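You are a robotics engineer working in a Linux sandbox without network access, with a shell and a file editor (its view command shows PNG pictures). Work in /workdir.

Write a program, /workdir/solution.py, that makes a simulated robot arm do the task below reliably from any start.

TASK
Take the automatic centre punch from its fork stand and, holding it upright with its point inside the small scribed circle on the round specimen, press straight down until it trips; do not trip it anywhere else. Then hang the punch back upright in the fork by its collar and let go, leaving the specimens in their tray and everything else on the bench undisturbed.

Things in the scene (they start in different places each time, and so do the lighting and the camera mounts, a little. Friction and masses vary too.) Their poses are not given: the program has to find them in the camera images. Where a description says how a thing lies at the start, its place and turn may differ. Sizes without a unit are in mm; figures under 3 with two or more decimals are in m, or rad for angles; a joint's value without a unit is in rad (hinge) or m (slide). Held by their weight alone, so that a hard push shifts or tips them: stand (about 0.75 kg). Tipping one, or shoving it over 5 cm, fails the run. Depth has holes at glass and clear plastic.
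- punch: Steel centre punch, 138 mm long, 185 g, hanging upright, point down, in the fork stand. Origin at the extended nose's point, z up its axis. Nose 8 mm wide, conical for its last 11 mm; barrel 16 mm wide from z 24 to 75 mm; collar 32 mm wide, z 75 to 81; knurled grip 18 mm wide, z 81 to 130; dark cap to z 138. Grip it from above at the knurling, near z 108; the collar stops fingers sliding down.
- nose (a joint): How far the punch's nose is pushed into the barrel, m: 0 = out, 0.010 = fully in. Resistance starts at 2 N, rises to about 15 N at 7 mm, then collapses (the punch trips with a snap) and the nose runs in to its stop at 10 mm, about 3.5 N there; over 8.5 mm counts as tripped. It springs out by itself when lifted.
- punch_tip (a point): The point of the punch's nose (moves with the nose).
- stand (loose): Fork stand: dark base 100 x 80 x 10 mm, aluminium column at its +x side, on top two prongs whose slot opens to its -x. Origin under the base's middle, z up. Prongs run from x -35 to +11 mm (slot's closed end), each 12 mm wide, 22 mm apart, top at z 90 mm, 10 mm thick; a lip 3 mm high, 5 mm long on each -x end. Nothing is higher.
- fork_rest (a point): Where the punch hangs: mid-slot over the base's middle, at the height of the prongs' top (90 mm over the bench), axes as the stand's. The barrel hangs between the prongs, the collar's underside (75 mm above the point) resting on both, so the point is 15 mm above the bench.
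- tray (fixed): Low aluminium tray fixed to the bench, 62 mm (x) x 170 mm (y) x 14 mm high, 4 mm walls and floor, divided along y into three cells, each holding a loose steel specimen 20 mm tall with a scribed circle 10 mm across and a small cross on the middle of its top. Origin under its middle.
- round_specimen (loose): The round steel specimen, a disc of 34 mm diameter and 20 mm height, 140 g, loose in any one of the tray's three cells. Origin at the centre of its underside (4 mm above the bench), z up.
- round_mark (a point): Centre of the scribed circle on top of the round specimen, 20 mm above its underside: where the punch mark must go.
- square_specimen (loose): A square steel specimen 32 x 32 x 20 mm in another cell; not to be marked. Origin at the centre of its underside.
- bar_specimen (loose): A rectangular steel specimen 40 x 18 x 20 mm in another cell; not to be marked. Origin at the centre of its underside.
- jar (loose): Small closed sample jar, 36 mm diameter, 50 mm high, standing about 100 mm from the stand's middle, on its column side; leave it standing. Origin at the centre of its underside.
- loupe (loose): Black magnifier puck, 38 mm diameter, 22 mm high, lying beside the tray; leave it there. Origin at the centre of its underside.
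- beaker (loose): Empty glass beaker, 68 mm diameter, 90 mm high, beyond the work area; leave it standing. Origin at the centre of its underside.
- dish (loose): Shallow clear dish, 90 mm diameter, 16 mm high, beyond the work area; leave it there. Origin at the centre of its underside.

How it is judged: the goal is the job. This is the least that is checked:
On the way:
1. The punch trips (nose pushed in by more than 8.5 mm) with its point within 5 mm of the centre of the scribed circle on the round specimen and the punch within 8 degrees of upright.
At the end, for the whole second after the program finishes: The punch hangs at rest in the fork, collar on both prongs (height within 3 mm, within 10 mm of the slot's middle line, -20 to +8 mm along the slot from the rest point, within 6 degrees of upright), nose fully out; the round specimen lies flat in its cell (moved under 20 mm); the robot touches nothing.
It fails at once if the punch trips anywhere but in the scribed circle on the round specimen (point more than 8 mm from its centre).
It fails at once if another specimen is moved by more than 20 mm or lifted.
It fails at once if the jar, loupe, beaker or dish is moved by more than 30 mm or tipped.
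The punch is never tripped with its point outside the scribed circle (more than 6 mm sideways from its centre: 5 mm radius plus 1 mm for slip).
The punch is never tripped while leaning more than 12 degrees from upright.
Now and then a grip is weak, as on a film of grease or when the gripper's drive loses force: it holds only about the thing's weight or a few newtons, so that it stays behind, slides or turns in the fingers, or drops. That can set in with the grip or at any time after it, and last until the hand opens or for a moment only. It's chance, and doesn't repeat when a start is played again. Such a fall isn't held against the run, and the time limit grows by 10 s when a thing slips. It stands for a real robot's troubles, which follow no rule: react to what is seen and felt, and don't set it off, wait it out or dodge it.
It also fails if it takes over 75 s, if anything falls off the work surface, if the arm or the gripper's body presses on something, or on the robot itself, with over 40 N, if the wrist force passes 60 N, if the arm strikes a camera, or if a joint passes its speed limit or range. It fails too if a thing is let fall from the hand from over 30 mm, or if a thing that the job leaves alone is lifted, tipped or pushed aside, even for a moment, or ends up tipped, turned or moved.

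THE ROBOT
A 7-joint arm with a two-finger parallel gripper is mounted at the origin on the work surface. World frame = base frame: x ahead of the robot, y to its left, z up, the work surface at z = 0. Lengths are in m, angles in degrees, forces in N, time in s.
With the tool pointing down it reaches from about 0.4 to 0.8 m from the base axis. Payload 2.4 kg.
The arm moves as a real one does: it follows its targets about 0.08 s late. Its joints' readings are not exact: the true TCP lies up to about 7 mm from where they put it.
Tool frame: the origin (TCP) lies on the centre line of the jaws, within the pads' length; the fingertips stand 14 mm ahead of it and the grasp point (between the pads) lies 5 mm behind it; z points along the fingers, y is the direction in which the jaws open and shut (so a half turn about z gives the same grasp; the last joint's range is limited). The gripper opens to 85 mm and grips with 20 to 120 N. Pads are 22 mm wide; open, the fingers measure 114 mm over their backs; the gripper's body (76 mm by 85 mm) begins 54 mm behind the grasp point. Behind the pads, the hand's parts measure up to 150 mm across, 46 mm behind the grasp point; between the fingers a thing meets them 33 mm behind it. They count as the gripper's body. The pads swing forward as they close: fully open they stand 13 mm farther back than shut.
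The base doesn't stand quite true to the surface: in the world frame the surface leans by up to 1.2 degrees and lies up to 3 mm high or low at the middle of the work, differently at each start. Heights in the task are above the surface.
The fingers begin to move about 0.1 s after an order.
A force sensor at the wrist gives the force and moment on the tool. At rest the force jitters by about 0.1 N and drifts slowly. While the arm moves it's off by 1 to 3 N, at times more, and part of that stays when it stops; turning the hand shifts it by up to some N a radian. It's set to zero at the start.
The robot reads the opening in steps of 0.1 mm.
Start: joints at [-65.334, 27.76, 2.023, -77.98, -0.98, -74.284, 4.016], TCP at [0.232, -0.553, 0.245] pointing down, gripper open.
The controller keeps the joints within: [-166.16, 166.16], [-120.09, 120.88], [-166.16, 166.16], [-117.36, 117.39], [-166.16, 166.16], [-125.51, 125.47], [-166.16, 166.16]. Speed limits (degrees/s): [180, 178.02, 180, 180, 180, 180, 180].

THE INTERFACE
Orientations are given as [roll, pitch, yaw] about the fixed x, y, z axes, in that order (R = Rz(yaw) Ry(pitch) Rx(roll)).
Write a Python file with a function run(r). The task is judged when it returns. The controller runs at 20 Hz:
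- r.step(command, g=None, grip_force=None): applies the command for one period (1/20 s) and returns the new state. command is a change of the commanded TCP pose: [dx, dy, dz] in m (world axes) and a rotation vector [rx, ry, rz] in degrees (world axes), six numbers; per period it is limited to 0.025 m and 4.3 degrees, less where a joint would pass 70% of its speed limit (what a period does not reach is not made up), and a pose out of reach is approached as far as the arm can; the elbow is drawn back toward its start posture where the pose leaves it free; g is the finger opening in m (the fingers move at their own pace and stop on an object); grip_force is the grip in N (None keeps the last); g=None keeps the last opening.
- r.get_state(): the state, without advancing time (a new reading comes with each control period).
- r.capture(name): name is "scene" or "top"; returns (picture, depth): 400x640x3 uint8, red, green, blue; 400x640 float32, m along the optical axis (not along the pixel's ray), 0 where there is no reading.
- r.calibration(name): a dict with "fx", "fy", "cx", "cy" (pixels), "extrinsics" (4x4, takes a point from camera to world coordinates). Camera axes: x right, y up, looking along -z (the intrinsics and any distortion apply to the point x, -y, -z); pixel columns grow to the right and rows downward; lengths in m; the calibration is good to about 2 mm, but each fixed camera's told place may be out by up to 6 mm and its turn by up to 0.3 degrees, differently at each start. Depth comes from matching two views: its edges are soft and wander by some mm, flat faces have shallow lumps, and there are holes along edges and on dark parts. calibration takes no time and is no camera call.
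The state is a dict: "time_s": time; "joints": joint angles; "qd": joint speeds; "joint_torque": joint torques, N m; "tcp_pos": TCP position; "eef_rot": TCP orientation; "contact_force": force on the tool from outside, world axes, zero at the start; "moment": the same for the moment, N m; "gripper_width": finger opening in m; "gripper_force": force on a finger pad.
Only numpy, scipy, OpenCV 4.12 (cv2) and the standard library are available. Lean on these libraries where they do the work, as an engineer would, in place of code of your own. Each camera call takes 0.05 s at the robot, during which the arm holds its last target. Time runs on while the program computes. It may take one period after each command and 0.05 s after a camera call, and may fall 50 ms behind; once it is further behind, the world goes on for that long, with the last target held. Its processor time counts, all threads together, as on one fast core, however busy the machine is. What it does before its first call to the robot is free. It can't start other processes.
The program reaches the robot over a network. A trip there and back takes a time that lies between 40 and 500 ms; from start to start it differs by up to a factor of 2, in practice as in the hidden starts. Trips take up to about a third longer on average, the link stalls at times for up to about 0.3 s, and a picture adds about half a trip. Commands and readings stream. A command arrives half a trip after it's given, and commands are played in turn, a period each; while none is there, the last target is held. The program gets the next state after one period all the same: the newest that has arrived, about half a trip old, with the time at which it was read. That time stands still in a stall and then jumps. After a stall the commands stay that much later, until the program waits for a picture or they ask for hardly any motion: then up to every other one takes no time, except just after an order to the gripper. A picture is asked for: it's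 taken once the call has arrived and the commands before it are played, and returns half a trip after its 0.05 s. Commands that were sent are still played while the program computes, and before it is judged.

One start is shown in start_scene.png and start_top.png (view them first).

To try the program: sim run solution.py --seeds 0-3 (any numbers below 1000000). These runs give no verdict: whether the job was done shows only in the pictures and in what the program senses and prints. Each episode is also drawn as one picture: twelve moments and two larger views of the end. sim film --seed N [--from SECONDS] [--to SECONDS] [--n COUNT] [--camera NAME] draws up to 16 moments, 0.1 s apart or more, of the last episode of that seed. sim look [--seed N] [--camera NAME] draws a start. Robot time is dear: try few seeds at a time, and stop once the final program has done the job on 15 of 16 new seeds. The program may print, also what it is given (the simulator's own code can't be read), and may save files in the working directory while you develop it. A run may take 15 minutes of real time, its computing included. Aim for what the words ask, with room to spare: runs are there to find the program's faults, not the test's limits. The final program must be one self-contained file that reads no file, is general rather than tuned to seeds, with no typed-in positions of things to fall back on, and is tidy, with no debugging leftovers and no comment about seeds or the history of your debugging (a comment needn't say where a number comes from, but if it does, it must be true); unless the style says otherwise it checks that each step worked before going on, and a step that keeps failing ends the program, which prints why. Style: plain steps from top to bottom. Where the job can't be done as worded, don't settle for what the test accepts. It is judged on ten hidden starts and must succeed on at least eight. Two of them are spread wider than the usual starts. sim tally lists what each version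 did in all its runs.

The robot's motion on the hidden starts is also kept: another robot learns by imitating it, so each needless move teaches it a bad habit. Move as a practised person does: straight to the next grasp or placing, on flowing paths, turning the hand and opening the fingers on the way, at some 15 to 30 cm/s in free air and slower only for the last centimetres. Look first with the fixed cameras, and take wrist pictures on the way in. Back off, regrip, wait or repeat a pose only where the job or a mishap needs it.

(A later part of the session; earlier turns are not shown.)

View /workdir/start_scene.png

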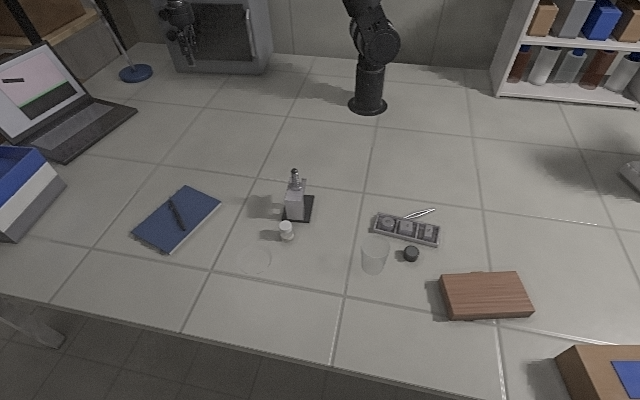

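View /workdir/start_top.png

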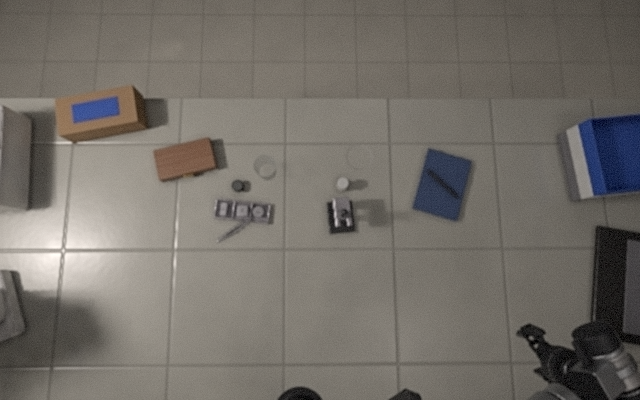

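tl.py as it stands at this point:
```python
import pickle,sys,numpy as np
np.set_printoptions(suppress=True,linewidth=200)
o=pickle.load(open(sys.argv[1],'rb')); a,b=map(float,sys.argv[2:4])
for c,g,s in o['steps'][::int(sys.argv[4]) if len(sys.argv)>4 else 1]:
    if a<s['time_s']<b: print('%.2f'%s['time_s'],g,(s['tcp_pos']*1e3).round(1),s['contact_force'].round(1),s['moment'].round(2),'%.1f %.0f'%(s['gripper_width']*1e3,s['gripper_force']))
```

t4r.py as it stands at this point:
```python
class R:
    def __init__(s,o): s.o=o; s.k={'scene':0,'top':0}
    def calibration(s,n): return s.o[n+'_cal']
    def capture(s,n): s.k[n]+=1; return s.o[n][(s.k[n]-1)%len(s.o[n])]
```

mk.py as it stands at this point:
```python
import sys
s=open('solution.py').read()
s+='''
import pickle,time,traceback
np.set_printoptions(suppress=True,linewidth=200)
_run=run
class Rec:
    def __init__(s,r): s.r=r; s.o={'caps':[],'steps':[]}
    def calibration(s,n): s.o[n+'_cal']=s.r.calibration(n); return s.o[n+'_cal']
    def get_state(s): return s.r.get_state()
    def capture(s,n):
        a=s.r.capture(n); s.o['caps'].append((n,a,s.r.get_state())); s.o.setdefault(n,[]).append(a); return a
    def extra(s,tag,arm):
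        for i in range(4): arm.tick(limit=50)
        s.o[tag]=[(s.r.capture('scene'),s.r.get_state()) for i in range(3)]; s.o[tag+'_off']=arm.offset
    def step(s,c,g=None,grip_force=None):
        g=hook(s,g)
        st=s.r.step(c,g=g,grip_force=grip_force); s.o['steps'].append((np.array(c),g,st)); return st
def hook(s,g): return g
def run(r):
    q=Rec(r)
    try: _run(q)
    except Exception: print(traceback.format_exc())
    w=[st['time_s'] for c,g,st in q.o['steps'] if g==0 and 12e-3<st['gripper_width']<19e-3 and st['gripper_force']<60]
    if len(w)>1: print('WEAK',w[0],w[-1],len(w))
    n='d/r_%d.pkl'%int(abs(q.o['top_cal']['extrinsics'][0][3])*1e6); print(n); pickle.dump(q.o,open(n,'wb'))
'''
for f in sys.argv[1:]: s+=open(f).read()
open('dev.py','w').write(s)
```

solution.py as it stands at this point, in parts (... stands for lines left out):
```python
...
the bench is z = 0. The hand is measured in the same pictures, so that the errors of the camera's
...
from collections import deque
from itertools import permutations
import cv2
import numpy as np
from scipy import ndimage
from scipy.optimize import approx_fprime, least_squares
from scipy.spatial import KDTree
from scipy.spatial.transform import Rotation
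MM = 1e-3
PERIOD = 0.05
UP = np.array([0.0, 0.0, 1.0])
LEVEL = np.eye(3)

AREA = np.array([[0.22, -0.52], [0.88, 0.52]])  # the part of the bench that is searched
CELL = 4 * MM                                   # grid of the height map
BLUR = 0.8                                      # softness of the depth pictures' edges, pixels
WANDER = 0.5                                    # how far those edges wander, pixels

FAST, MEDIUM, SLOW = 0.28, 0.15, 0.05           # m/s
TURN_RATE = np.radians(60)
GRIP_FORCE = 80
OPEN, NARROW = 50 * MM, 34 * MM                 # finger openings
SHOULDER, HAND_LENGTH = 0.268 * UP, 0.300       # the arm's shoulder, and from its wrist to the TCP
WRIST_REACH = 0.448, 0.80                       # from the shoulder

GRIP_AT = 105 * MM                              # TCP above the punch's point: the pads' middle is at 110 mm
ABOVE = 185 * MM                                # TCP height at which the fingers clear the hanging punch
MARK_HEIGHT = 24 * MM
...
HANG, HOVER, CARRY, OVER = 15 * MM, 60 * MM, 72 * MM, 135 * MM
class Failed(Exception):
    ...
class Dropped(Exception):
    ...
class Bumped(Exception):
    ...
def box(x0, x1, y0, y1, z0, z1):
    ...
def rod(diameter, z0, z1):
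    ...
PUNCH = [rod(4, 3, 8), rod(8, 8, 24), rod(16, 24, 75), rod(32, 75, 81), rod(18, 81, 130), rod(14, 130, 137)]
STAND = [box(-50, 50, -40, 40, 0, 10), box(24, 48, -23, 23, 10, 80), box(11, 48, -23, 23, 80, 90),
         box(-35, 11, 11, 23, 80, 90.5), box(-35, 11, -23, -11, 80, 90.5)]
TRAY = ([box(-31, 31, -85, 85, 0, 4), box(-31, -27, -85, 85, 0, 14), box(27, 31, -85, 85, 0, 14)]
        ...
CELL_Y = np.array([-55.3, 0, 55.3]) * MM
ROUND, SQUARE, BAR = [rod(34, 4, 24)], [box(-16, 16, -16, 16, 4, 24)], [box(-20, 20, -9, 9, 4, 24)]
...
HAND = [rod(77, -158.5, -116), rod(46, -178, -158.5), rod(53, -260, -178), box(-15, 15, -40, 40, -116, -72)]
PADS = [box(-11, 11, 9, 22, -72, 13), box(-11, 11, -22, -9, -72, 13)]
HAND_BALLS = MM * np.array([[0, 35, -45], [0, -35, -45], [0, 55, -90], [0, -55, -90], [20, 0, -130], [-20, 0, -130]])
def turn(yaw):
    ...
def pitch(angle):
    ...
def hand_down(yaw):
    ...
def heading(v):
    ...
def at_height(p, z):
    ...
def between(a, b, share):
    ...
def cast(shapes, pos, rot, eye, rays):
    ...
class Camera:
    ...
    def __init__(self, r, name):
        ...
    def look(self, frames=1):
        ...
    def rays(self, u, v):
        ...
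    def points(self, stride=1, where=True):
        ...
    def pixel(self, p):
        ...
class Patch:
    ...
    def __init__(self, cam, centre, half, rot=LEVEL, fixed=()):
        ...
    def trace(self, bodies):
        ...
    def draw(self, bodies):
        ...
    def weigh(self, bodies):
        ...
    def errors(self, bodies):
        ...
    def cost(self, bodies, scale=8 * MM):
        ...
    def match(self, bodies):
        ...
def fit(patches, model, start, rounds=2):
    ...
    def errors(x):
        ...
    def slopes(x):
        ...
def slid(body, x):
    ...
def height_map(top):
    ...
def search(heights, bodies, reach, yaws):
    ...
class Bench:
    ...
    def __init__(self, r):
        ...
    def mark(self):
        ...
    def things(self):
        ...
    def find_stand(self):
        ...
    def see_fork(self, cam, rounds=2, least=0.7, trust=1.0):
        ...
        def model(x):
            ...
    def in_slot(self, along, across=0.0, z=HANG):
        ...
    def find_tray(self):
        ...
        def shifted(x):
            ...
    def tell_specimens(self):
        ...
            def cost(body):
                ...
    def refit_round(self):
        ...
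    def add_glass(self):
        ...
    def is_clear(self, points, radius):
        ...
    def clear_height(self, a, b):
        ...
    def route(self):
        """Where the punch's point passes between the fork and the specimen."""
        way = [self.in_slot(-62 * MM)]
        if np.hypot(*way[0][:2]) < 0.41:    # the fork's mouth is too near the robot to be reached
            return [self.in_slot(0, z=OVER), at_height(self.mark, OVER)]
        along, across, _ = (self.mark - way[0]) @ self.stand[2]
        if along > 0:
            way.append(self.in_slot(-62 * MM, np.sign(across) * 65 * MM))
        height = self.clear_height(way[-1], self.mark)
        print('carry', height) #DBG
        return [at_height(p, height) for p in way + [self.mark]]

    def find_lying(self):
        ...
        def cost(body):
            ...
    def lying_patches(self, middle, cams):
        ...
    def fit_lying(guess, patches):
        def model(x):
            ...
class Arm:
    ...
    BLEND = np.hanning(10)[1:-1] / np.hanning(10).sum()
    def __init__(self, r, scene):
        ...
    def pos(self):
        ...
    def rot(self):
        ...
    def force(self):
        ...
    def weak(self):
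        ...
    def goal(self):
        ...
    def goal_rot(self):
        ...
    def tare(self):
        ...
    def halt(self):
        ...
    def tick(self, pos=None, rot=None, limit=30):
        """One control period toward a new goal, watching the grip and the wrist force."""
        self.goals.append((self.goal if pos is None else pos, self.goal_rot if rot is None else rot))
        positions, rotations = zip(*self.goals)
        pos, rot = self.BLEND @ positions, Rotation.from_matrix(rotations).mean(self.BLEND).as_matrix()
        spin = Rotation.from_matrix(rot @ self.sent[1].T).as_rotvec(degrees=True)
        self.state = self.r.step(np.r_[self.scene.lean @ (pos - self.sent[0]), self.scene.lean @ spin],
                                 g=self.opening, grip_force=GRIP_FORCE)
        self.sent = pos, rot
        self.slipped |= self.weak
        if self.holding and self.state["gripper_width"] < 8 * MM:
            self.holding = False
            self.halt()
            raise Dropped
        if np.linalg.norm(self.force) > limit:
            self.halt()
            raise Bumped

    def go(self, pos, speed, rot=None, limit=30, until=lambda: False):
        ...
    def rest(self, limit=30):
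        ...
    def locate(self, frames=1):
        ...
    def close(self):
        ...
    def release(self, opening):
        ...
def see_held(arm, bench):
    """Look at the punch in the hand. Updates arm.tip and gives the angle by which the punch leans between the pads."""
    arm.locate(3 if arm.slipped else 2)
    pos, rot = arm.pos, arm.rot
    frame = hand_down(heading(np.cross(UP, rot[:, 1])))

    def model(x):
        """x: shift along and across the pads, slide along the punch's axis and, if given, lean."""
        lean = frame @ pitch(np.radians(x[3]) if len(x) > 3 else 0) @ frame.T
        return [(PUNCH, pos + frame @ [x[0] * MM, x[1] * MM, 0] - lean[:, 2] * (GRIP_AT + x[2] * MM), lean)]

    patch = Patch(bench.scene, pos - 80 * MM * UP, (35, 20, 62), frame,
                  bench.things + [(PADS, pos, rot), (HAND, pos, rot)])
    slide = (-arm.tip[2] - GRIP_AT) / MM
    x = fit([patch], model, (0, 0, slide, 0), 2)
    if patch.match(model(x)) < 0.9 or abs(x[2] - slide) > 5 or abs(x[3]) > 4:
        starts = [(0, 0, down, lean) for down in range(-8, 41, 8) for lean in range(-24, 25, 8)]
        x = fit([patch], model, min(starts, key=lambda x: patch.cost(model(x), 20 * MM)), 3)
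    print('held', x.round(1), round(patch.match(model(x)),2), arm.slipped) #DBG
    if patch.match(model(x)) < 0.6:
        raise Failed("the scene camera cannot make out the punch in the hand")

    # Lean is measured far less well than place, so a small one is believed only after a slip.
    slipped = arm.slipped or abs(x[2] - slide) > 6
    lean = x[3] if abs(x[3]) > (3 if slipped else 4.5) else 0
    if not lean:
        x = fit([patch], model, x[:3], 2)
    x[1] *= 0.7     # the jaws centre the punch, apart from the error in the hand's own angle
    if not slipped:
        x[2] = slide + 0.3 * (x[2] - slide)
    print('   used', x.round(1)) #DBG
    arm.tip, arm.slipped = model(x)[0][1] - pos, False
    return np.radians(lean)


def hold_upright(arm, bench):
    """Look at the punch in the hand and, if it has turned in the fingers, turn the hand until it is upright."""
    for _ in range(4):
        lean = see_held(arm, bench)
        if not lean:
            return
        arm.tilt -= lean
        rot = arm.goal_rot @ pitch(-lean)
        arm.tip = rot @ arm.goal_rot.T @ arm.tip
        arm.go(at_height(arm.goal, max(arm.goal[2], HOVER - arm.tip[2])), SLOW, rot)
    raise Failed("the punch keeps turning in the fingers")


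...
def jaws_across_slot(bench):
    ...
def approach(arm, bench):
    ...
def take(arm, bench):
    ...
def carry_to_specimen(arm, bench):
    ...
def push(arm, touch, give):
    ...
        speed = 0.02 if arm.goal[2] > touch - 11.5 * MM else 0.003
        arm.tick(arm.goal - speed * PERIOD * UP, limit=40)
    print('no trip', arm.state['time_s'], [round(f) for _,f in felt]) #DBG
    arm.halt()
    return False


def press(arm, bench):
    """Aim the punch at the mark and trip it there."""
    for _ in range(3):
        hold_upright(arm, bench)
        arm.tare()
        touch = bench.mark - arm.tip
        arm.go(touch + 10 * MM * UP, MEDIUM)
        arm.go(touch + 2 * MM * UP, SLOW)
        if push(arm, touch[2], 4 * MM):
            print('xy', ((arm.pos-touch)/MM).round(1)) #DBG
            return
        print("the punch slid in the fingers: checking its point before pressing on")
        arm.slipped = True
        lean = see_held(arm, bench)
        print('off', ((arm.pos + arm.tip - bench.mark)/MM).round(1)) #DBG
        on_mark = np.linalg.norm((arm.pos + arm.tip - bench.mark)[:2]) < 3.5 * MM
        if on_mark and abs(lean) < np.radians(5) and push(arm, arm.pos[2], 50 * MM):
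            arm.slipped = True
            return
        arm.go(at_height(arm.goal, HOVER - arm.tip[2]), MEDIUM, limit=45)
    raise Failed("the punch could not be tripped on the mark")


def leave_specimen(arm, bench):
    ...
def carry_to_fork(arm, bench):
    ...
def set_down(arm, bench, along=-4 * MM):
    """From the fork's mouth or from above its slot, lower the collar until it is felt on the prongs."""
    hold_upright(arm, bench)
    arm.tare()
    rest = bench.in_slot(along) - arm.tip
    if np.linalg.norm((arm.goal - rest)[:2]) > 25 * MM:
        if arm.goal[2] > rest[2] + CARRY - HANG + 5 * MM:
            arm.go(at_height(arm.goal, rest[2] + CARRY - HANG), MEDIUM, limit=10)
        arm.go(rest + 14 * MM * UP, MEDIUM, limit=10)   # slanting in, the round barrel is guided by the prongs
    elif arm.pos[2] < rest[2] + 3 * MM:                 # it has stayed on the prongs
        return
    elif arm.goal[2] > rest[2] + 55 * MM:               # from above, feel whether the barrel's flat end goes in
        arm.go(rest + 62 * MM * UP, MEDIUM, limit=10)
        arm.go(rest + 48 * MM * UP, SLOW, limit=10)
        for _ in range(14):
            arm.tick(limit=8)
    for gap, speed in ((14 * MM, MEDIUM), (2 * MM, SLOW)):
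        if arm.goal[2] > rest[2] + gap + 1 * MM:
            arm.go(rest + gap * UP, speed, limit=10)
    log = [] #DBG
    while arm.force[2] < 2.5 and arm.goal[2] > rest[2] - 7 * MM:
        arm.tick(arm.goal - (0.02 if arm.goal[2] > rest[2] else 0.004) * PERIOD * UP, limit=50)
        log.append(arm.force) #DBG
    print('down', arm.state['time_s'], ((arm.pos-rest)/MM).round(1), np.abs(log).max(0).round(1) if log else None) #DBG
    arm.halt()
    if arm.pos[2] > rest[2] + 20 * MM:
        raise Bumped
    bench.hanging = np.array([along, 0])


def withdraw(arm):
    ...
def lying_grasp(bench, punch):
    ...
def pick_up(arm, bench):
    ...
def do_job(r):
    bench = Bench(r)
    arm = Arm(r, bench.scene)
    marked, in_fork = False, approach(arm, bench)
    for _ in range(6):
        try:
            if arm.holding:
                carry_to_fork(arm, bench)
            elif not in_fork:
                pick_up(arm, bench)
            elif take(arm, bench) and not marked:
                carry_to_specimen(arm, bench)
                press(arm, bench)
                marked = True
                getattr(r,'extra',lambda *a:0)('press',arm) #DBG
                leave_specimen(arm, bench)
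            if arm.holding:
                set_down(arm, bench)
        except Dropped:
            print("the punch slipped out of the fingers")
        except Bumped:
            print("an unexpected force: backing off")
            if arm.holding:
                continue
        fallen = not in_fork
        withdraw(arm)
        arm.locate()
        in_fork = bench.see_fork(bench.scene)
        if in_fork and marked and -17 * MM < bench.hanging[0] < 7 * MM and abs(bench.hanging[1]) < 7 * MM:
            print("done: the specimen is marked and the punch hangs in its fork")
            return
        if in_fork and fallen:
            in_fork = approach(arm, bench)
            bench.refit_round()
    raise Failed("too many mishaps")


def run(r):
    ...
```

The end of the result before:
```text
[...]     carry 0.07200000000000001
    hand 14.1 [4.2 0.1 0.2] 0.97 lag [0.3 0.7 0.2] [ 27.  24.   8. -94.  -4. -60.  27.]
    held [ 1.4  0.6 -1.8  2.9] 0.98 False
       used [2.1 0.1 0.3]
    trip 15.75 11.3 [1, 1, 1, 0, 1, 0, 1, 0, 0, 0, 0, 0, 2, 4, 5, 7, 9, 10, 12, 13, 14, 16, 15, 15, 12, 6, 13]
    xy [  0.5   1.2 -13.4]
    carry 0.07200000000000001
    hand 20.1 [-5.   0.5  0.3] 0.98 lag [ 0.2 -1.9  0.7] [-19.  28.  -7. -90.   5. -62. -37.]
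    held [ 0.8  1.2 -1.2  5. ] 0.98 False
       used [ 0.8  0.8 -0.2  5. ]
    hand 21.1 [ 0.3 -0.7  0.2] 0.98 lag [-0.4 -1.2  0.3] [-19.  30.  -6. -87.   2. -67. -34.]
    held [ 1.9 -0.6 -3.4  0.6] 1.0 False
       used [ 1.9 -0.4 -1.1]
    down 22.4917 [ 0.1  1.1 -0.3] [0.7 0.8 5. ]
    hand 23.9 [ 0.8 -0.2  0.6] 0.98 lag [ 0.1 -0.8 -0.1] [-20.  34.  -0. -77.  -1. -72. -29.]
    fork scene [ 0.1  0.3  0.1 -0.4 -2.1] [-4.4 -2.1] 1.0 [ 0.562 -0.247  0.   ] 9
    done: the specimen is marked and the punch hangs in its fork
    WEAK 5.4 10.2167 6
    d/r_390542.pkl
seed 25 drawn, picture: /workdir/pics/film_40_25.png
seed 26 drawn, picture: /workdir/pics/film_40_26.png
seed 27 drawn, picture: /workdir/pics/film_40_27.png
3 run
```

```bash
cd /workdir; python3 tl.py d/r_409402.pkl 9.3 17 2; python3 tl.py d/r_402149.pkl 10.3 15.5 2
```

```bash
cd /workdir; cat > t10.py <<'E'
import pickle,sys,glob,io,contextlib
import solution as S
from solution import *
from t4r import R
np.set_printoptions(suppress=True,linewidth=200)
D=[]
for f in 'r_392722 r_398931 r_443959 r_415223 r_398366 r_410013 r_395577 r_409402 r_402149'.split():
    o=pickle.load(open('d/'+f+'.pkl','rb'))
    with contextlib.redirect_stdout(io.StringIO()): b=Bench(R(o))
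    scene=b.scene; sc=[(c[1],c[2]) for c in o['caps'] if c[0]=='scene']
    for (im,d),s in sc[3:(5 if f in('r_409402','r_402149') else 6)]:
        scene.depth=d; pos=(s['tcp_pos']-scene.origin)@scene.lean; rot=scene.lean.T@Rotation.from_euler('xyz',s['eef_rot'],degrees=True).as_matrix()
        p=Patch(scene, pos - 155 * MM * rot[:, 2], (35, 40, 35)); sh=fit([p], lambda x: [(HAND, pos + x * MM, rot)], np.zeros(3),4); pos=pos+sh*MM
        D.append((pos,rot,Patch(scene, pos - 80 * MM * UP, (35, 20, 62), rot, b.things + [(PADS, pos, rot), (HAND, pos, rot)])))
T=PUNCH[3:]
for name,P,bl in(('now',PUNCH,.8),('nose6',[rod(3,3,8),rod(6,8,24),rod(16,24,75)]+T,.8),('nose5',[rod(5,6,24),rod(16,24,75)]+T,.8),('nose4',[rod(4,6,24),rod(16,24,75)]+T,.8),('nose6b15',[rod(6,6,24),rod(15,24,75)]+T,.8),('cone',[rod(2,2,5),rod(5,5,9),rod(8,9,24),rod(16,24,75)]+T,.8),('nose6',[rod(6,6,24),rod(16,24,75)]+T,1.),('b27',[rod(6,6,27),rod(16,27,75)]+T,.8),('b21',[rod(6,6,21),rod(16,21,75)]+T,.8)):
    S.BLUR=bl; X=[];Y=[];c=0
    for pos,rot,patch in D:
        def model(x):
            lean = Rotation.from_rotvec(np.radians(x[3] if len(x)>3 else 0) * rot[:, 1]).as_matrix()
            return [(P, pos + rot @ [x[0] * MM, x[1] * MM, 0] - lean[:, 2] * (GRIP_AT + x[2] * MM), lean)]
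        X.append(fit([patch],model,np.zeros(3),3)); Y.append(fit([patch],model,np.zeros(4),3)); c+=patch.cost(model(X[-1]))
    print(name,bl,int(c),np.mean(X,0).round(1),np.std(X,0).round(1),np.mean(Y,0).round(1),np.std(Y,0).round(1))
E
python3 t10.py
```

```text
9.40 0.0 [534.9 167.3 164.5] [-0.7  0.8 -2.3] [0.   0.02 0.03] 16.2 78
9.50 0.0 [534.9 167.4 164.5] [-0.8  0.8 -2.3] [-0.    0.    0.04] 16.2 78
9.60 0.0 [534.9 167.8 164.5] [-0.8  0.8 -2.4] [-0.04  0.01  0.05] 16.2 78
9.70 0.0 [535.  168.9 164. ] [-1.   1.1 -2.1] [0.01 0.05 0.03] 16.2 78
9.81 0.0 [535.8 168.6 160. ] [ 0.1  0.8 -1.6] [-0.   -0.05  0.03] 16.2 78
9.89 0.0 [533.9 167.5 151.6] [-0.7  1.  -1.6] [-0.    0.01  0.03] 16.2 78
10.01 0.0 [530.8 165.9 138.5] [-1.   0.5 -2.8] [-0.01  0.03  0.03] 16.2 78
10.10 0.0 [530.2 165.5 132.1] [-0.3  0.8 -2.7] [-0.    0.03  0.03] 16.2 78
10.21 0.0 [530.7 165.6 128.7] [-0.5  0.8 -2.1] [0.01 0.02 0.03] 16.2 78
10.30 0.0 [531.  165.6 127.3] [-1.4  0.6  1.2] [-0.06  0.21  0.02] 16.2 78
10.41 0.0182 [531.1 165.6 125.7] [-2.1  0.9  4.4] [-0.08  0.37  0.04] 16.2 79
10.50 0.0182 [531.2 165.6 124.1] [-2.5  0.8  7.7] [-0.08  0.51  0.03] 16.2 79
10.60 0.0182 [531.4 165.6 122.5] [-2.9  0.9 10.6] [-0.01  0.6   0.03] 16.8 48
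10.71 0.0182 [531.6 165.8 119.8] [-0.7  1.   1.2] [ 0.06 -0.01  0.04] 18.2 0
10.80 0.0182 [530.9 165.6 117.8] [-0.9  1.1  0.5] [0.04 0.01 0.03] 18.2 0
10.91 0.0182 [530.8 165.5 116.9] [-0.6  1.1  2.2] [ 0.1  -0.02  0.02] 18.2 1
11.01 0.0182 [530.7 165.5 116.6] [-0.4  1.4  3. ] [ 0.15 -0.07  0.04] 18.2 2
11.11 0.0182 [530.5 165.4 116.3] [-0.3  1.6  3.5] [ 0.21 -0.12  0.04] 18.2 2
11.21 0.0182 [530.5 165.5 116. ] [-0.3  1.6  4.2] [ 0.25 -0.13  0.02] 18.2 2
11.30 0.0182 [530.7 165.4 115.8] [-0.3  1.7  4.7] [ 0.2  -0.1   0.06] 18.2 2
11.41 0.0182 [530.8 165.4 115.6] [-0.4  1.7  5.1] [ 0.21 -0.09  0.04] 18.2 2
11.51 0.0182 [530.9 165.4 115.3] [-0.3  1.6  5.7] [ 0.22 -0.09  0.03] 18.2 3
11.61 0.0182 [530.9 165.5 115.1] [-0.5  1.6  6.2] [ 0.22 -0.09  0.03] 18.2 3
11.71 0.0182 [531.  165.5 114.9] [-0.4  1.8  6.5] [ 0.23 -0.09  0.05] 18.2 3
11.81 0.0182 [531.1 165.5 114.6] [-0.3  1.8  6.9] [ 0.24 -0.1   0.04] 18.2 3
11.91 0.0182 [531.2 165.6 114.4] [-0.3  1.8  7.4] [ 0.27 -0.11  0.03] 18.2 4
12.01 0.0182 [531.2 165.6 114.2] [-0.4  1.9  7.7] [ 0.28 -0.08  0.04] 18.2 4
12.11 0.0182 [531.3 165.6 114. ] [-0.4  2.   8.3] [ 0.29 -0.08  0.04] 18.2 4
12.21 0.0182 [531.3 165.7 113.7] [-0.5  2.   8.6] [ 0.29 -0.08  0.04] 18.2 4
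12.29 0.0182 [531.4 165.7 113.6] [-0.5  2.1  8.9] [ 0.31 -0.08  0.06] 18.2 5
12.41 0.0182 [531.4 165.7 113.3] [-0.5  2.   9.3] [ 0.3  -0.08  0.03] 18.2 5
12.51 0.0182 [531.5 165.7 113.1] [-0.7  2.1  9.9] [ 0.29 -0.07  0.04] 18.2 5
12.60 0.0182 [531.5 165.7 112.8] [-0.6  2.1 10.1] [ 0.3  -0.06  0.02] 18.2 5
12.71 0.0182 [531.6 165.7 112.6] [-0.6  2.  10.7] [ 0.29 -0.05  0.04] 18.2 6
12.78 0.0182 [531.6 165.7 112.4] [-0.7  1.9 10.9] [ 0.28 -0.04  0.03] 18.2 6
12.78 0.0182 [531.6 165.7 112.4] [-0.7  1.9 10.9] [ 0.28 -0.04  0.03] 18.2 6
13.00 0.0182 [531.7 165.7 112. ] [-0.9  2.  11.5] [ 0.29 -0.04  0.02] 18.2 6
13.11 0.0182 [531.7 165.7 112. ] [-0.9  2.1 11.5] [ 0.28 -0.02  0.04] 18.2 6
13.20 0.0182 [531.7 165.7 111.9] [-1.   2.  11.6] [ 0.27 -0.    0.06] 18.2 6
13.30 0.0182 [531.7 165.7 111.6] [-0.9  2.1 12.1] [ 0.3  -0.    0.05] 18.2 7
13.40 0.0182 [531.8 165.7 111.4] [-1.1  1.9 12.4] [0.27 0.01 0.03] 18.2 7
13.50 0.0182 [531.8 165.6 111.1] [-1.1  1.8 12.8] [0.25 0.01 0.03] 18.2 7
13.60 0.0182 [531.8 165.6 110.9] [-1.   1.8 12.9] [0.25 0.04 0.03] 18.2 7
13.71 0.0182 [531.8 165.6 110.6] [-1.1  1.8 12.9] [0.24 0.03 0.04] 18.2 7
13.79 0.0182 [531.8 165.6 110.4] [-1.2  1.8 13.2] [0.26 0.06 0.03] 18.2 7
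13.91 0.0182 [531.8 165.6 110. ] [-1.1  1.6 13.2] [0.24 0.02 0.04] 18.2 7
14.01 0.0182 [531.8 165.6 109.7] [-1.1  1.7 13.1] [0.24 0.04 0.04] 18.2 7
14.11 0.0182 [531.8 165.6 109.4] [-1.1  1.8 12.5] [0.25 0.03 0.03] 18.2 7
14.20 0.0182 [531.8 165.6 109. ] [-1.   1.8 11.5] [0.23 0.02 0.04] 18.2 7
14.31 0.0182 [531.7 165.6 108.5] [-0.9  1.8  9.1] [ 0.23 -0.02  0.05] 18.2 6
14.39 0.0182 [531.7 165.6 108. ] [-0.7  1.7  5.8] [ 0.2  -0.04  0.05] 18.2 4
14.51 0.0182 [531.6 165.6 107.3] [-0.5  1.9  7.1] [ 0.27 -0.08  0.04] 18.2 4
15.83 0.0182 [531.8 165.6 106.9] [-0.9  2.  12.9] [0.25 0.01 0.03] 18.2 7
15.95 0.0182 [531.8 165.6 106.9] [-0.9  2.  12.9] [0.26 0.04 0.04] 18.2 7
16.05 0.0182 [531.8 165.6 106.9] [-0.8  1.8 12.5] [0.26 0.01 0.04] 18.2 7
16.15 0.0182 [531.5 165.6 107.3] [-0.   1.6  4.6] [ 0.2  -0.1   0.03] 18.2 3
16.24 0.0182 [530.8 165.5 110.2] [-0.2  2.7 11.7] [ 0.49 -0.24  0.05] 18.2 6
16.34 0.0182 [531.1 165.6 117.6] [-0.   1.3  0.4] [ 0.05 -0.03  0.04] 18.2 1
16.44 0.0182 [529.7 165.1 124.6] [-1.1  0.8 -1.7] [0.03 0.01 0.04] 18.2 1
16.55 0.0182 [530.1 165.2 134. ] [-0.5  0.6 -0.4] [-0.    0.02  0.03] 18.2 0
16.65 0.0182 [530.6 165.5 142.8] [-0.6  0.9 -0.5] [-0.01  0.02  0.03] 18.2 0
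16.75 0.0182 [530.8 165.7 149.7] [-0.3  0.6  0.1] [0.   0.01 0.03] 18.2 0
10.41 0.0 [ 438.6 -175.1  156.9] [-0.1 -0.2 -1.2] [-0.02  0.01  0.01] 16.2 78
10.52 0.0 [ 438.8 -175.3  144.2] [ 0.4 -0.9 -1.8] [-0.02 -0.01 -0.01] 16.2 78
10.61 0.0 [ 438.7 -175.3  134.8] [-0.2  0.1 -1.9] [-0.01  0.02  0.01] 16.2 78
10.71 0.0 [ 439.  -175.4  129.1] [-0.1 -0.2 -2. ] [-0.01 -0.   -0.01] 16.2 78
10.82 0.0 [ 439.3 -175.4  126.3] [-0.1 -0.2  0.2] [0.   0.07 0.  ] 16.2 78
10.92 0.0182 [ 439.5 -175.5  124.9] [-0.7  0.1  3.3] [0.08 0.31 0.01] 16.2 78
11.00 0.0182 [ 439.7 -175.5  123.6] [-1.3  0.4  6. ] [0.12 0.43 0.01] 16.2 78
11.12 0.0182 [ 439.8 -175.6  121.5] [-2.1  0.4 10.4] [0.22 0.55 0.02] 16.2 79
11.22 0.0182 [ 440.2 -175.7  119.8] [ 0.1 -0.2  1. ] [-0.02 -0.    0.01] 18.1 0
11.32 0.0182 [ 440.  -175.2  117.2] [-0.1 -0.4 -0.4] [-0.01  0.03  0.  ] 18.2 0
11.42 0.0182 [ 439.6 -175.   115.5] [-0.1 -0.2 -0.2] [-0.01  0.03 -0.  ] 18.2 0
11.52 0.0182 [ 439.7 -175.   114.9] [ 0.  -0.3  0.8] [0.01 0.04 0.  ] 18.2 0
11.62 0.0182 [ 439.8 -174.9  114.8] [ 0.1 -0.4  1.1] [-0.03  0.01  0.  ] 18.2 1
11.70 0.0182 [ 439.9 -174.8  114.6] [ 0.1 -0.4  1.5] [-0.03  0.04 -0.  ] 18.2 1
11.82 0.0182 [ 439.8 -175.   114.3] [ 0.1 -0.5  1.8] [-0.01  0.04  0.  ] 18.2 1
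11.91 0.0182 [ 439.8 -175.   114. ] [ 0.3 -0.4  2.4] [-0.02  0.02  0.02] 18.2 1
12.01 0.0182 [ 439.8 -175.1  113.7] [ 0.1 -0.3  3.1] [-0.02  0.02  0.01] 18.2 1
12.10 0.0182 [ 439.8 -175.1  113.4] [ 0.1 -0.3  3.5] [0.   0.02 0.01] 18.2 2
12.21 0.0182 [ 439.8 -175.1  113.1] [ 0.1 -0.3  4.1] [0.   0.03 0.  ] 18.2 2
13.40 0.0182 [ 439.8 -175.1  112.3] [ 0.1 -0.3  5.5] [0.04 0.05 0.01] 18.2 3
13.51 0.0182 [ 439.8 -175.1  112.3] [ 0.1 -0.3  5.6] [ 0.02  0.04 -0.  ] 18.2 3
13.61 0.0182 [ 439.8 -175.1  112.3] [-0.  -0.2  5.5] [0.05 0.04 0.02] 18.2 3
13.71 0.0182 [ 439.8 -175.1  112.1] [-0.1 -0.2  6.1] [0.05 0.06 0.01] 18.2 3
13.81 0.0182 [ 439.9 -175.2  111.2] [-0.2 -0.4  8.3] [0.07 0.11 0.02] 18.2 4
13.90 0.0182 [ 440.1 -175.3  109.8] [-0.5  0.2 11. ] [0.13 0.15 0.01] 18.2 6
14.00 0.0182 [ 440.3 -175.4  108.1] [-0.7  0.4 13.5] [ 0.24  0.18 -0.  ] 18.2 7
14.11 0.0182 [ 440.4 -175.5  106.3] [-0.6  0.4 14. ] [0.28 0.18 0.01] 18.2 8
14.20 0.0182 [ 440.3 -175.4  104.8] [0.2 0.4 6.7] [0.16 0.03 0.02] 18.2 4
14.31 0.0182 [ 440.2 -175.4  103.7] [-0.1  0.6 14. ] [0.23 0.09 0.  ] 18.2 7
14.41 0.0182 [ 440.4 -175.4  103.7] [-0.3  0.6 14. ] [ 0.25  0.17 -0.01] 18.2 7
```

```text
now 0.8 12737 [ 0.5 -0.6  0.1] [1.6 0.9 1.7] [ 0.7 -0.3  0.9 -1.4] [1.5 0.7 1.4 1.1]
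nose6 0.8 12873 [ 0.6 -0.6  0.4] [1.4 1.  1.7] [ 0.8 -0.4  1.2 -1.1] [1.4 0.6 1.2 1.4]
nose5 0.8 12991 [ 0.5 -0.6  0.7] [1.7 0.9 1.7] [ 0.7 -0.3  1.2 -0.7] [1.5 0.7 1.4 1.4]
nose4 0.8 13171 [ 0.6 -0.6  0.9] [1.6 0.8 1.9] [ 0.8 -0.3  1.7 -0.8] [1.5 0.7 1.5 1.4]
nose6b15 0.8 12948 [ 0.7 -0.7  0.6] [1.5 0.9 1.6] [ 0.8 -0.5  1.3 -0.8] [1.3 0.7 1.2 1.3]
cone 0.8 12800 [ 0.5 -0.5  0.1] [1.6 0.8 1.6] [ 0.7 -0.2  1.1 -1.3] [1.5 0.6 1.4 1. ]
nose6 1.0 13889 [ 0.8 -0.8  0.3] [1.5 1.1 2.2] [ 1.  -0.5  0.9 -0.8] [1.3 0.8 1.3 1.3]
b27 0.8 12732 [ 0.6 -0.7  0.8] [1.6 1.  1.8] [ 0.8 -0.4  1.2 -0.8] [1.4 0.7 1.4 1.4]
b21 0.8 13115 [ 0.5 -0.7  0.2] [1.7 1.  1.7] [ 0.7 -0.2  0.8 -1.4] [1.5 0.6 1.4 1.3]
```

```bash
cd /workdir; cat > t11.py <<'E'
import pickle,sys,glob,io,contextlib
import solution as S
from solution import *
from t4r import R
np.set_printoptions(suppress=True,linewidth=200)
A=[];prof=[]
for f in sorted(glob.glob('d/r_*'))[:14]:
    o=pickle.load(open(f,'rb')); scene=Camera(R(o),'scene'); sc=[(c[1],c[2]) for c in o['caps'] if c[0]=='scene']
    for (im,d),s in sc[2:6]:
        scene.depth=d; pos=(s['tcp_pos']-scene.origin)@scene.lean; rot=scene.lean.T@Rotation.from_euler('xyz',s['eef_rot'],degrees=True).as_matrix()
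        p=Patch(scene, pos - 155 * MM * rot[:, 2], (35, 40, 35),rot); m=lambda x: [(HAND, pos + x * MM, rot)]
        a=fit([p],m,np.zeros(3),4)
        g=cv2.dilate(np.hypot(*np.gradient(p.draw(m(a)))),np.ones((3,3),np.uint8)); p.seen=np.where(g<.03,p.seen,0); b=fit([p],m,a,3)
        c=pos+a*MM; side=np.cross(UP,scene.eye-c); side/=np.linalg.norm(side); t=np.arange(-50,50.01,.1)*MM
        P=c+t[:,None]*side+np.linspace(.135,.15,8)[:,None,None]*UP
        v=np.median(ndimage.map_coordinates(np.float32(im.mean(-1)),np.moveaxis(scene.pixel(P)[...,::-1],-1,0),order=3),0); gr=np.gradient(v)
        l=np.argmin(gr[40:220])+40; r=np.argmax(gr[780:960])+780
        A.append([*(b-a),(t[l]+t[r])/2/MM,(t[r]-t[l])/MM])
print(np.median(A,0).round(2),np.std(A,0).round(2))
E
python3 t11.py
```

```text
[-0.02  0.    0.07 -1.1  73.2 ] [0.16 0.5  0.11 1.99 1.48]
```

```bash
cd /workdir; python3 - <<'E'
s=open('solution.py').read()
def rep(a,b):
    global s
    assert s.count(a)==1,(a,s.count(a)); s=s.replace(a,b)
a=s.index("def push("); b=s.index("def press(")
s=s[:a]+'''def push(arm, touch, give, speed):
    """Press down until the nose has tripped and is felt at its stop; touch is the TCP's height at first contact.

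    Gives up, before the punch trips, once the hand has sunk by `give` more than the nose's spring accounts for.
    """
    lowest = max(touch - give, MARK_HEIGHT + 86 * MM)   # below this the fingertips would be past the collar
    peak, collapse = 0.0, []
    for _ in range(250):
        z, force = arm.pos[2], arm.force[2]
        if force < peak - 3:
            if peak > 13.5:
                collapse.append((z, force))
            else:                                       # too early for the trip: the grip gave way
                peak = 0.0
        peak = max(peak, force)
        # The nose's spring stiffens by under 2 N per mm and holds about 15 N; only its stop is harder than that.
        if force > 22 or any(force - f > 3 + 2.5 * (before - z) / MM for before, f in collapse):
            arm.halt()
            print(f"tripped at {arm.state['time_s']:.1f} s: {peak:.0f} N at most, {(touch - z) / MM:.1f} mm of travel")
            return True
        if peak < 12 and (force > 4 or z < touch):
            touch = z + max(force - 2, 0) * 7 * MM / 13
        if touch < lowest:
            break
        arm.tick(arm.goal - (speed if arm.goal[2] > touch - 11.5 * MM else CREEP) * PERIOD * UP, limit=40)
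    arm.halt()
    return False


'''+s[b:]
rep("push(arm, touch[2], 4 * MM)","push(arm, touch[2], 4 * MM, 0.02)")
rep("push(arm, arm.pos[2], 50 * MM)","push(arm, arm.pos[2], 50 * MM, 0.008)")
rep("FAST, MEDIUM, SLOW = 0.28, 0.15, 0.05           # m/s","FAST, MEDIUM, SLOW, CREEP = 0.28, 0.15, 0.05, 0.004     # m/s")
rep("rest[2] else 0.004)","rest[2] else CREEP)")
rep("GRIP_FORCE = 80\n","GRIP_FORCE, HARD_GRIP = 80, 120\n")
rep("grip_force=GRIP_FORCE)","grip_force=HARD_GRIP if self.weak else GRIP_FORCE)")
rep('''    lean = x[3] if abs(x[3]) > (3 if slipped else 4.5) else 0
    if not lean:
''','''    toward_camera = np.cos(heading(bench.scene.eye - pos) - heading(frame[:, 0]))
    lean = x[3] + LEAN_BIAS * toward_camera
    if abs(lean) < (2.5 if slipped else 3.7):
        lean = 0.0
''')
rep("        arm.tilt -= lean\n","        print(f\"the punch leans {np.degrees(abs(lean)):.0f} degrees in the fingers: turning it upright\")\n        arm.tilt, arm.slipped = arm.tilt - lean, True\n")
rep("edges wander, pixels\n","edges wander, pixels\nLEAN_BIAS = 1.5                                 # degrees by which fits lean the punch's point away from the camera\n")
rep('''        if np.hypot(*way[0][:2]) < 0.41:    # the fork's mouth is too near the robot to be reached
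            return [self.in_slot(0, z=OVER), at_height(self.mark, OVER)]
        along, across, _ = (self.mark - way[0]) @ self.stand[2]
        if along > 0:
            way.append(self.in_slot(-62 * MM, np.sign(across) * 65 * MM))
''','''        onward = between(way[0], self.mark, 65 * MM / np.linalg.norm(self.mark - way[0]))
        along, across, _ = (onward - way[0]) @ self.stand[2]
        if along > 0:                                       # the direct way would pass close to a prong
            way.append(self.in_slot(-62 * MM, np.sign(across) * 65 * MM))
        if min(np.hypot(*p[:2]) for p in way) < 0.41:       # the fork's mouth is too near the robot to be reached
            return [self.in_slot(0, z=OVER), at_height(self.mark, OVER)]
''')
rep('''            print("done: the specimen is marked and the punch hangs in its fork")
''','''            along, across = bench.hanging / MM
            print(f"done: the punch hangs {along:+.0f} mm along and {across:+.0f} mm across the slot from its rest")
''')
open('solution.py','w').write(s)
E
cat > t12.py <<'E'
import pickle,glob,io,contextlib,copy
from solution import *
from t4r import R
E=[]
for f in sorted(glob.glob('d/r_*')):
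    o=pickle.load(open(f,'rb'))
    with contextlib.redirect_stdout(io.StringIO()):
        b=Bench(R(o)); n=len(b.route()); h=b.route()[0][2]; u,v=b.scene.pixel(b.mark).astype(int)
        for im,d in o['scene']: d[v-10:v+40,u-17:u+17]=0
        c=Bench(R(o))
    print(f,n,round(h,3),'beaker over disc:',((c.mark-b.mark)/MM).round(1), 'glass cells',(abs(b.heights-.09)<1e-6).sum())
E
python3 t12.py; python3 mk.py h_slide.py; sim run dev.py --seeds 23,28 | grep -v 'fork top'
```

```text
d/r_390542.pkl 3 0.072 beaker over disc: [0.5 1.9 0. ] glass cells 179
d/r_392722.pkl 2 0.072 beaker over disc: [0.4 2.5 0. ] glass cells 212
d/r_395577.pkl 2 0.072 beaker over disc: [ 0.4 -0.5  0. ] glass cells 206
d/r_398366.pkl 2 0.135 beaker over disc: [0.8 1.3 0. ] glass cells 215
d/r_398931.pkl 3 0.072 beaker over disc: [-0.8  1.2  0. ] glass cells 218
d/r_402149.pkl 2 0.135 beaker over disc: [-2.  -1.3  0. ] glass cells 218
d/r_409402.pkl 2 0.072 beaker over disc: [-0.3  0.3  0. ] glass cells 188
d/r_409589.pkl 3 0.072 beaker over disc: [0.5 0.5 0. ] glass cells 220
d/r_410013.pkl 3 0.072 beaker over disc: [1.2 1.  0. ] glass cells 207
d/r_413097.pkl 3 0.072 beaker over disc: [1.1 1.1 0. ] glass cells 219
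d/r_415036.pkl 3 0.072 beaker over disc: [0.9 1.1 0. ] glass cells 226
d/r_415223.pkl 2 0.072 beaker over disc: [0.2 1.4 0. ] glass cells 207
d/r_421765.pkl 2 0.135 beaker over disc: [-0.4 -1.4  0. ] glass cells 221
d/r_427973.pkl 2 0.135 beaker over disc: [-0.1 -0.1  0. ] glass cells 224
d/r_435929.pkl 3 0.072 beaker over disc: [1.6 0.3 0. ] glass cells 224
d/r_443959.pkl 3 0.072 beaker over disc: [ 0.7 -0.4  0. ] glass cells 230
d/r_448856.pkl 3 0.072 beaker over disc: [-2.  -1.2  0. ] glass cells 226
seed 23: ran (22.89 s, 0.85 s of it while the program computed)
  peaks (forces smoothed over 0.04 s; joint_speed as a share of its limit): {'wrist_N': 23.71, 'joint_speed': 0.17}
  printed:
    fork scene [-5.9  9.2 -0.2 -1.5  0.8] [-2.1 -1.1] 0.99 [ 0.604 -0.162  0.   ] -16
    mark [0.5277 0.1639 0.024 ] (1, 2, 0) 52
    hand 4.6 [-8.5 -2.2 -1.8] 0.97 lag [ 0.1  1.3 -1.2] [-21.  31.  13. -82.  -8. -68.  11.]
    fork scene [ 0.2 -0.4 -0.3 -0.5  0.2] [-2.6 -0.9] 1.0 [ 0.604 -0.162  0.   ] -17
    grip 5.975 0.016224 [-0.3  0.1 -1.4]
    carry 0.07200000000000001
    hand 9.2 [2.6 1.8 0.7] 0.99 lag [-0.3  1.2 -1. ] [ 16.  26.   7. -93.  -4. -61.  41.]
    held [ 1.4  0.2  1.3 -0.8] 1.0 False
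       used [1.3 0.  0.3]
    the punch slid in the fingers: checking its point before pressing on
    hand 11.5 [0.3 0.2 0.2] 0.98 lag [ 0.   0.4 -0.8] [ 19.  29.   3. -96.  -3. -55.  40.]
    held [  1.6  -0.7 -11.3   0.5] 1.0 True
       used [  1.6  -0.5 -11.3]
    off [0.7 0.2 1.4]
    tripped at 13.7 s: 16 N at most, 11.2 mm of travel
    carry 0.07200000000000001
    hand 18.6 [-4.  -2.9  0.3] 0.97 lag [-0.1  0.3 -1. ] [ -8.  28.  -4. -90.   2. -62.   4.]
    held [ 2.1 -1.5 -8.5 -0.7] 0.98 True
       used [ 1.9 -1.2 -9. ]
    down 19.8333 [ 1.  -0.7  4.6] [ 1.5  1.5 14.4]
    hand 21.4 [ 1.   0.2 -0.3] 0.98 lag [-0.3  0.4 -1.4] [-11.  33.   0. -78.  -1. -68.   6.]
    fork scene [-0.4 -0.5  0.7  1.8  0.1] [-2.2  0.1] 1.0 [ 0.604 -0.162  0.   ] -16
    done: the punch hangs -2 mm along and +0 mm across the slot from its rest
    d/r_409402.pkl
seed 28: ran (24.88 s, 0.97 s of it while the program computed)
  peaks (forces smoothed over 0.04 s; joint_speed as a share of its limit): {'wrist_N': 16.81, 'joint_speed': 0.24}
  printed:
    fork scene [ 0.4  2.3 -1.   0.  -1.4] [-0.7 -0.3] 1.0 [ 0.562 -0.117  0.   ] 26
    mark [0.5893 0.4018 0.024 ] (0, 2, 1) 69
    hand 4.6 [-2.   2.6 -0.5] 0.98 lag [ 0.2  0.9 -0.3] [-21.  25.  17. -92.  -8. -64. -28.]
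    fork scene [ 0.1  0.9 -0.3 -0.1  0.2] [-0.8 -0.1] 1.0 [ 0.563 -0.116  0.   ] 25
    grip 5.85 0.016224 [ 0.   0.1 -1.9]
    carry 0.07200000000000001
    hand 9.8 [4.4 0.2 1.2] 0.95 lag [-0.3  0.7 -0.5] [ 30.  43.  13. -63. -10. -74.  17.]
    held [ 1.4  1.1  1.4 -0.8] 1.0 False
       used [1.2 1.1 0.3]
    the punch slid in the fingers: checking its point before pressing on
    hand 12.2 [ 0.3 -0.2  0.4] 0.96 lag [0.2 0.2 0.3] [ 32.  46.  10. -66.  -8. -68.  16.]
    held [  1.7   1.9 -12.6  -0.6] 0.99 True
       used [  1.6   1.5 -12.7]
    off [ 0.7 -0.5  0.9]
    tripped at 14.5 s: 16 N at most, 11.4 mm of travel
    carry 0.07200000000000001
    hand 20.0 [-5.   0.1 -0.7] 0.98 lag [ 0.  -0.5 -0.3] [ -7.  24.  -7. -97.   4. -59. -41.]
    held [-0.3  0.3 -7.  -1.7] 1.0 True
       used [-0.5  0.3 -8.1]
    down 21.875 [ 0.  -0.1 -1.8] [1.  0.4 2.7]
    hand 23.4 [ 0.5 -0.6 -0.1] 0.97 lag [-0.1  0.  -0.4] [ -8.  28.  -2. -87.   1. -65. -35.]
    fork scene [ 0.3 -0.  -0.1  1.5  2.6] [-2.5  2.6] 1.0 [ 0.563 -0.117  0.   ] 25
    done: the punch hangs -3 mm along and +3 mm across the slot from its rest
    d/r_413551.pkl
seed 23 drawn, picture: /workdir/pics/film_42_23.png
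seed 28 drawn, picture: /workdir/pics/film_42_28.png
2 run
```

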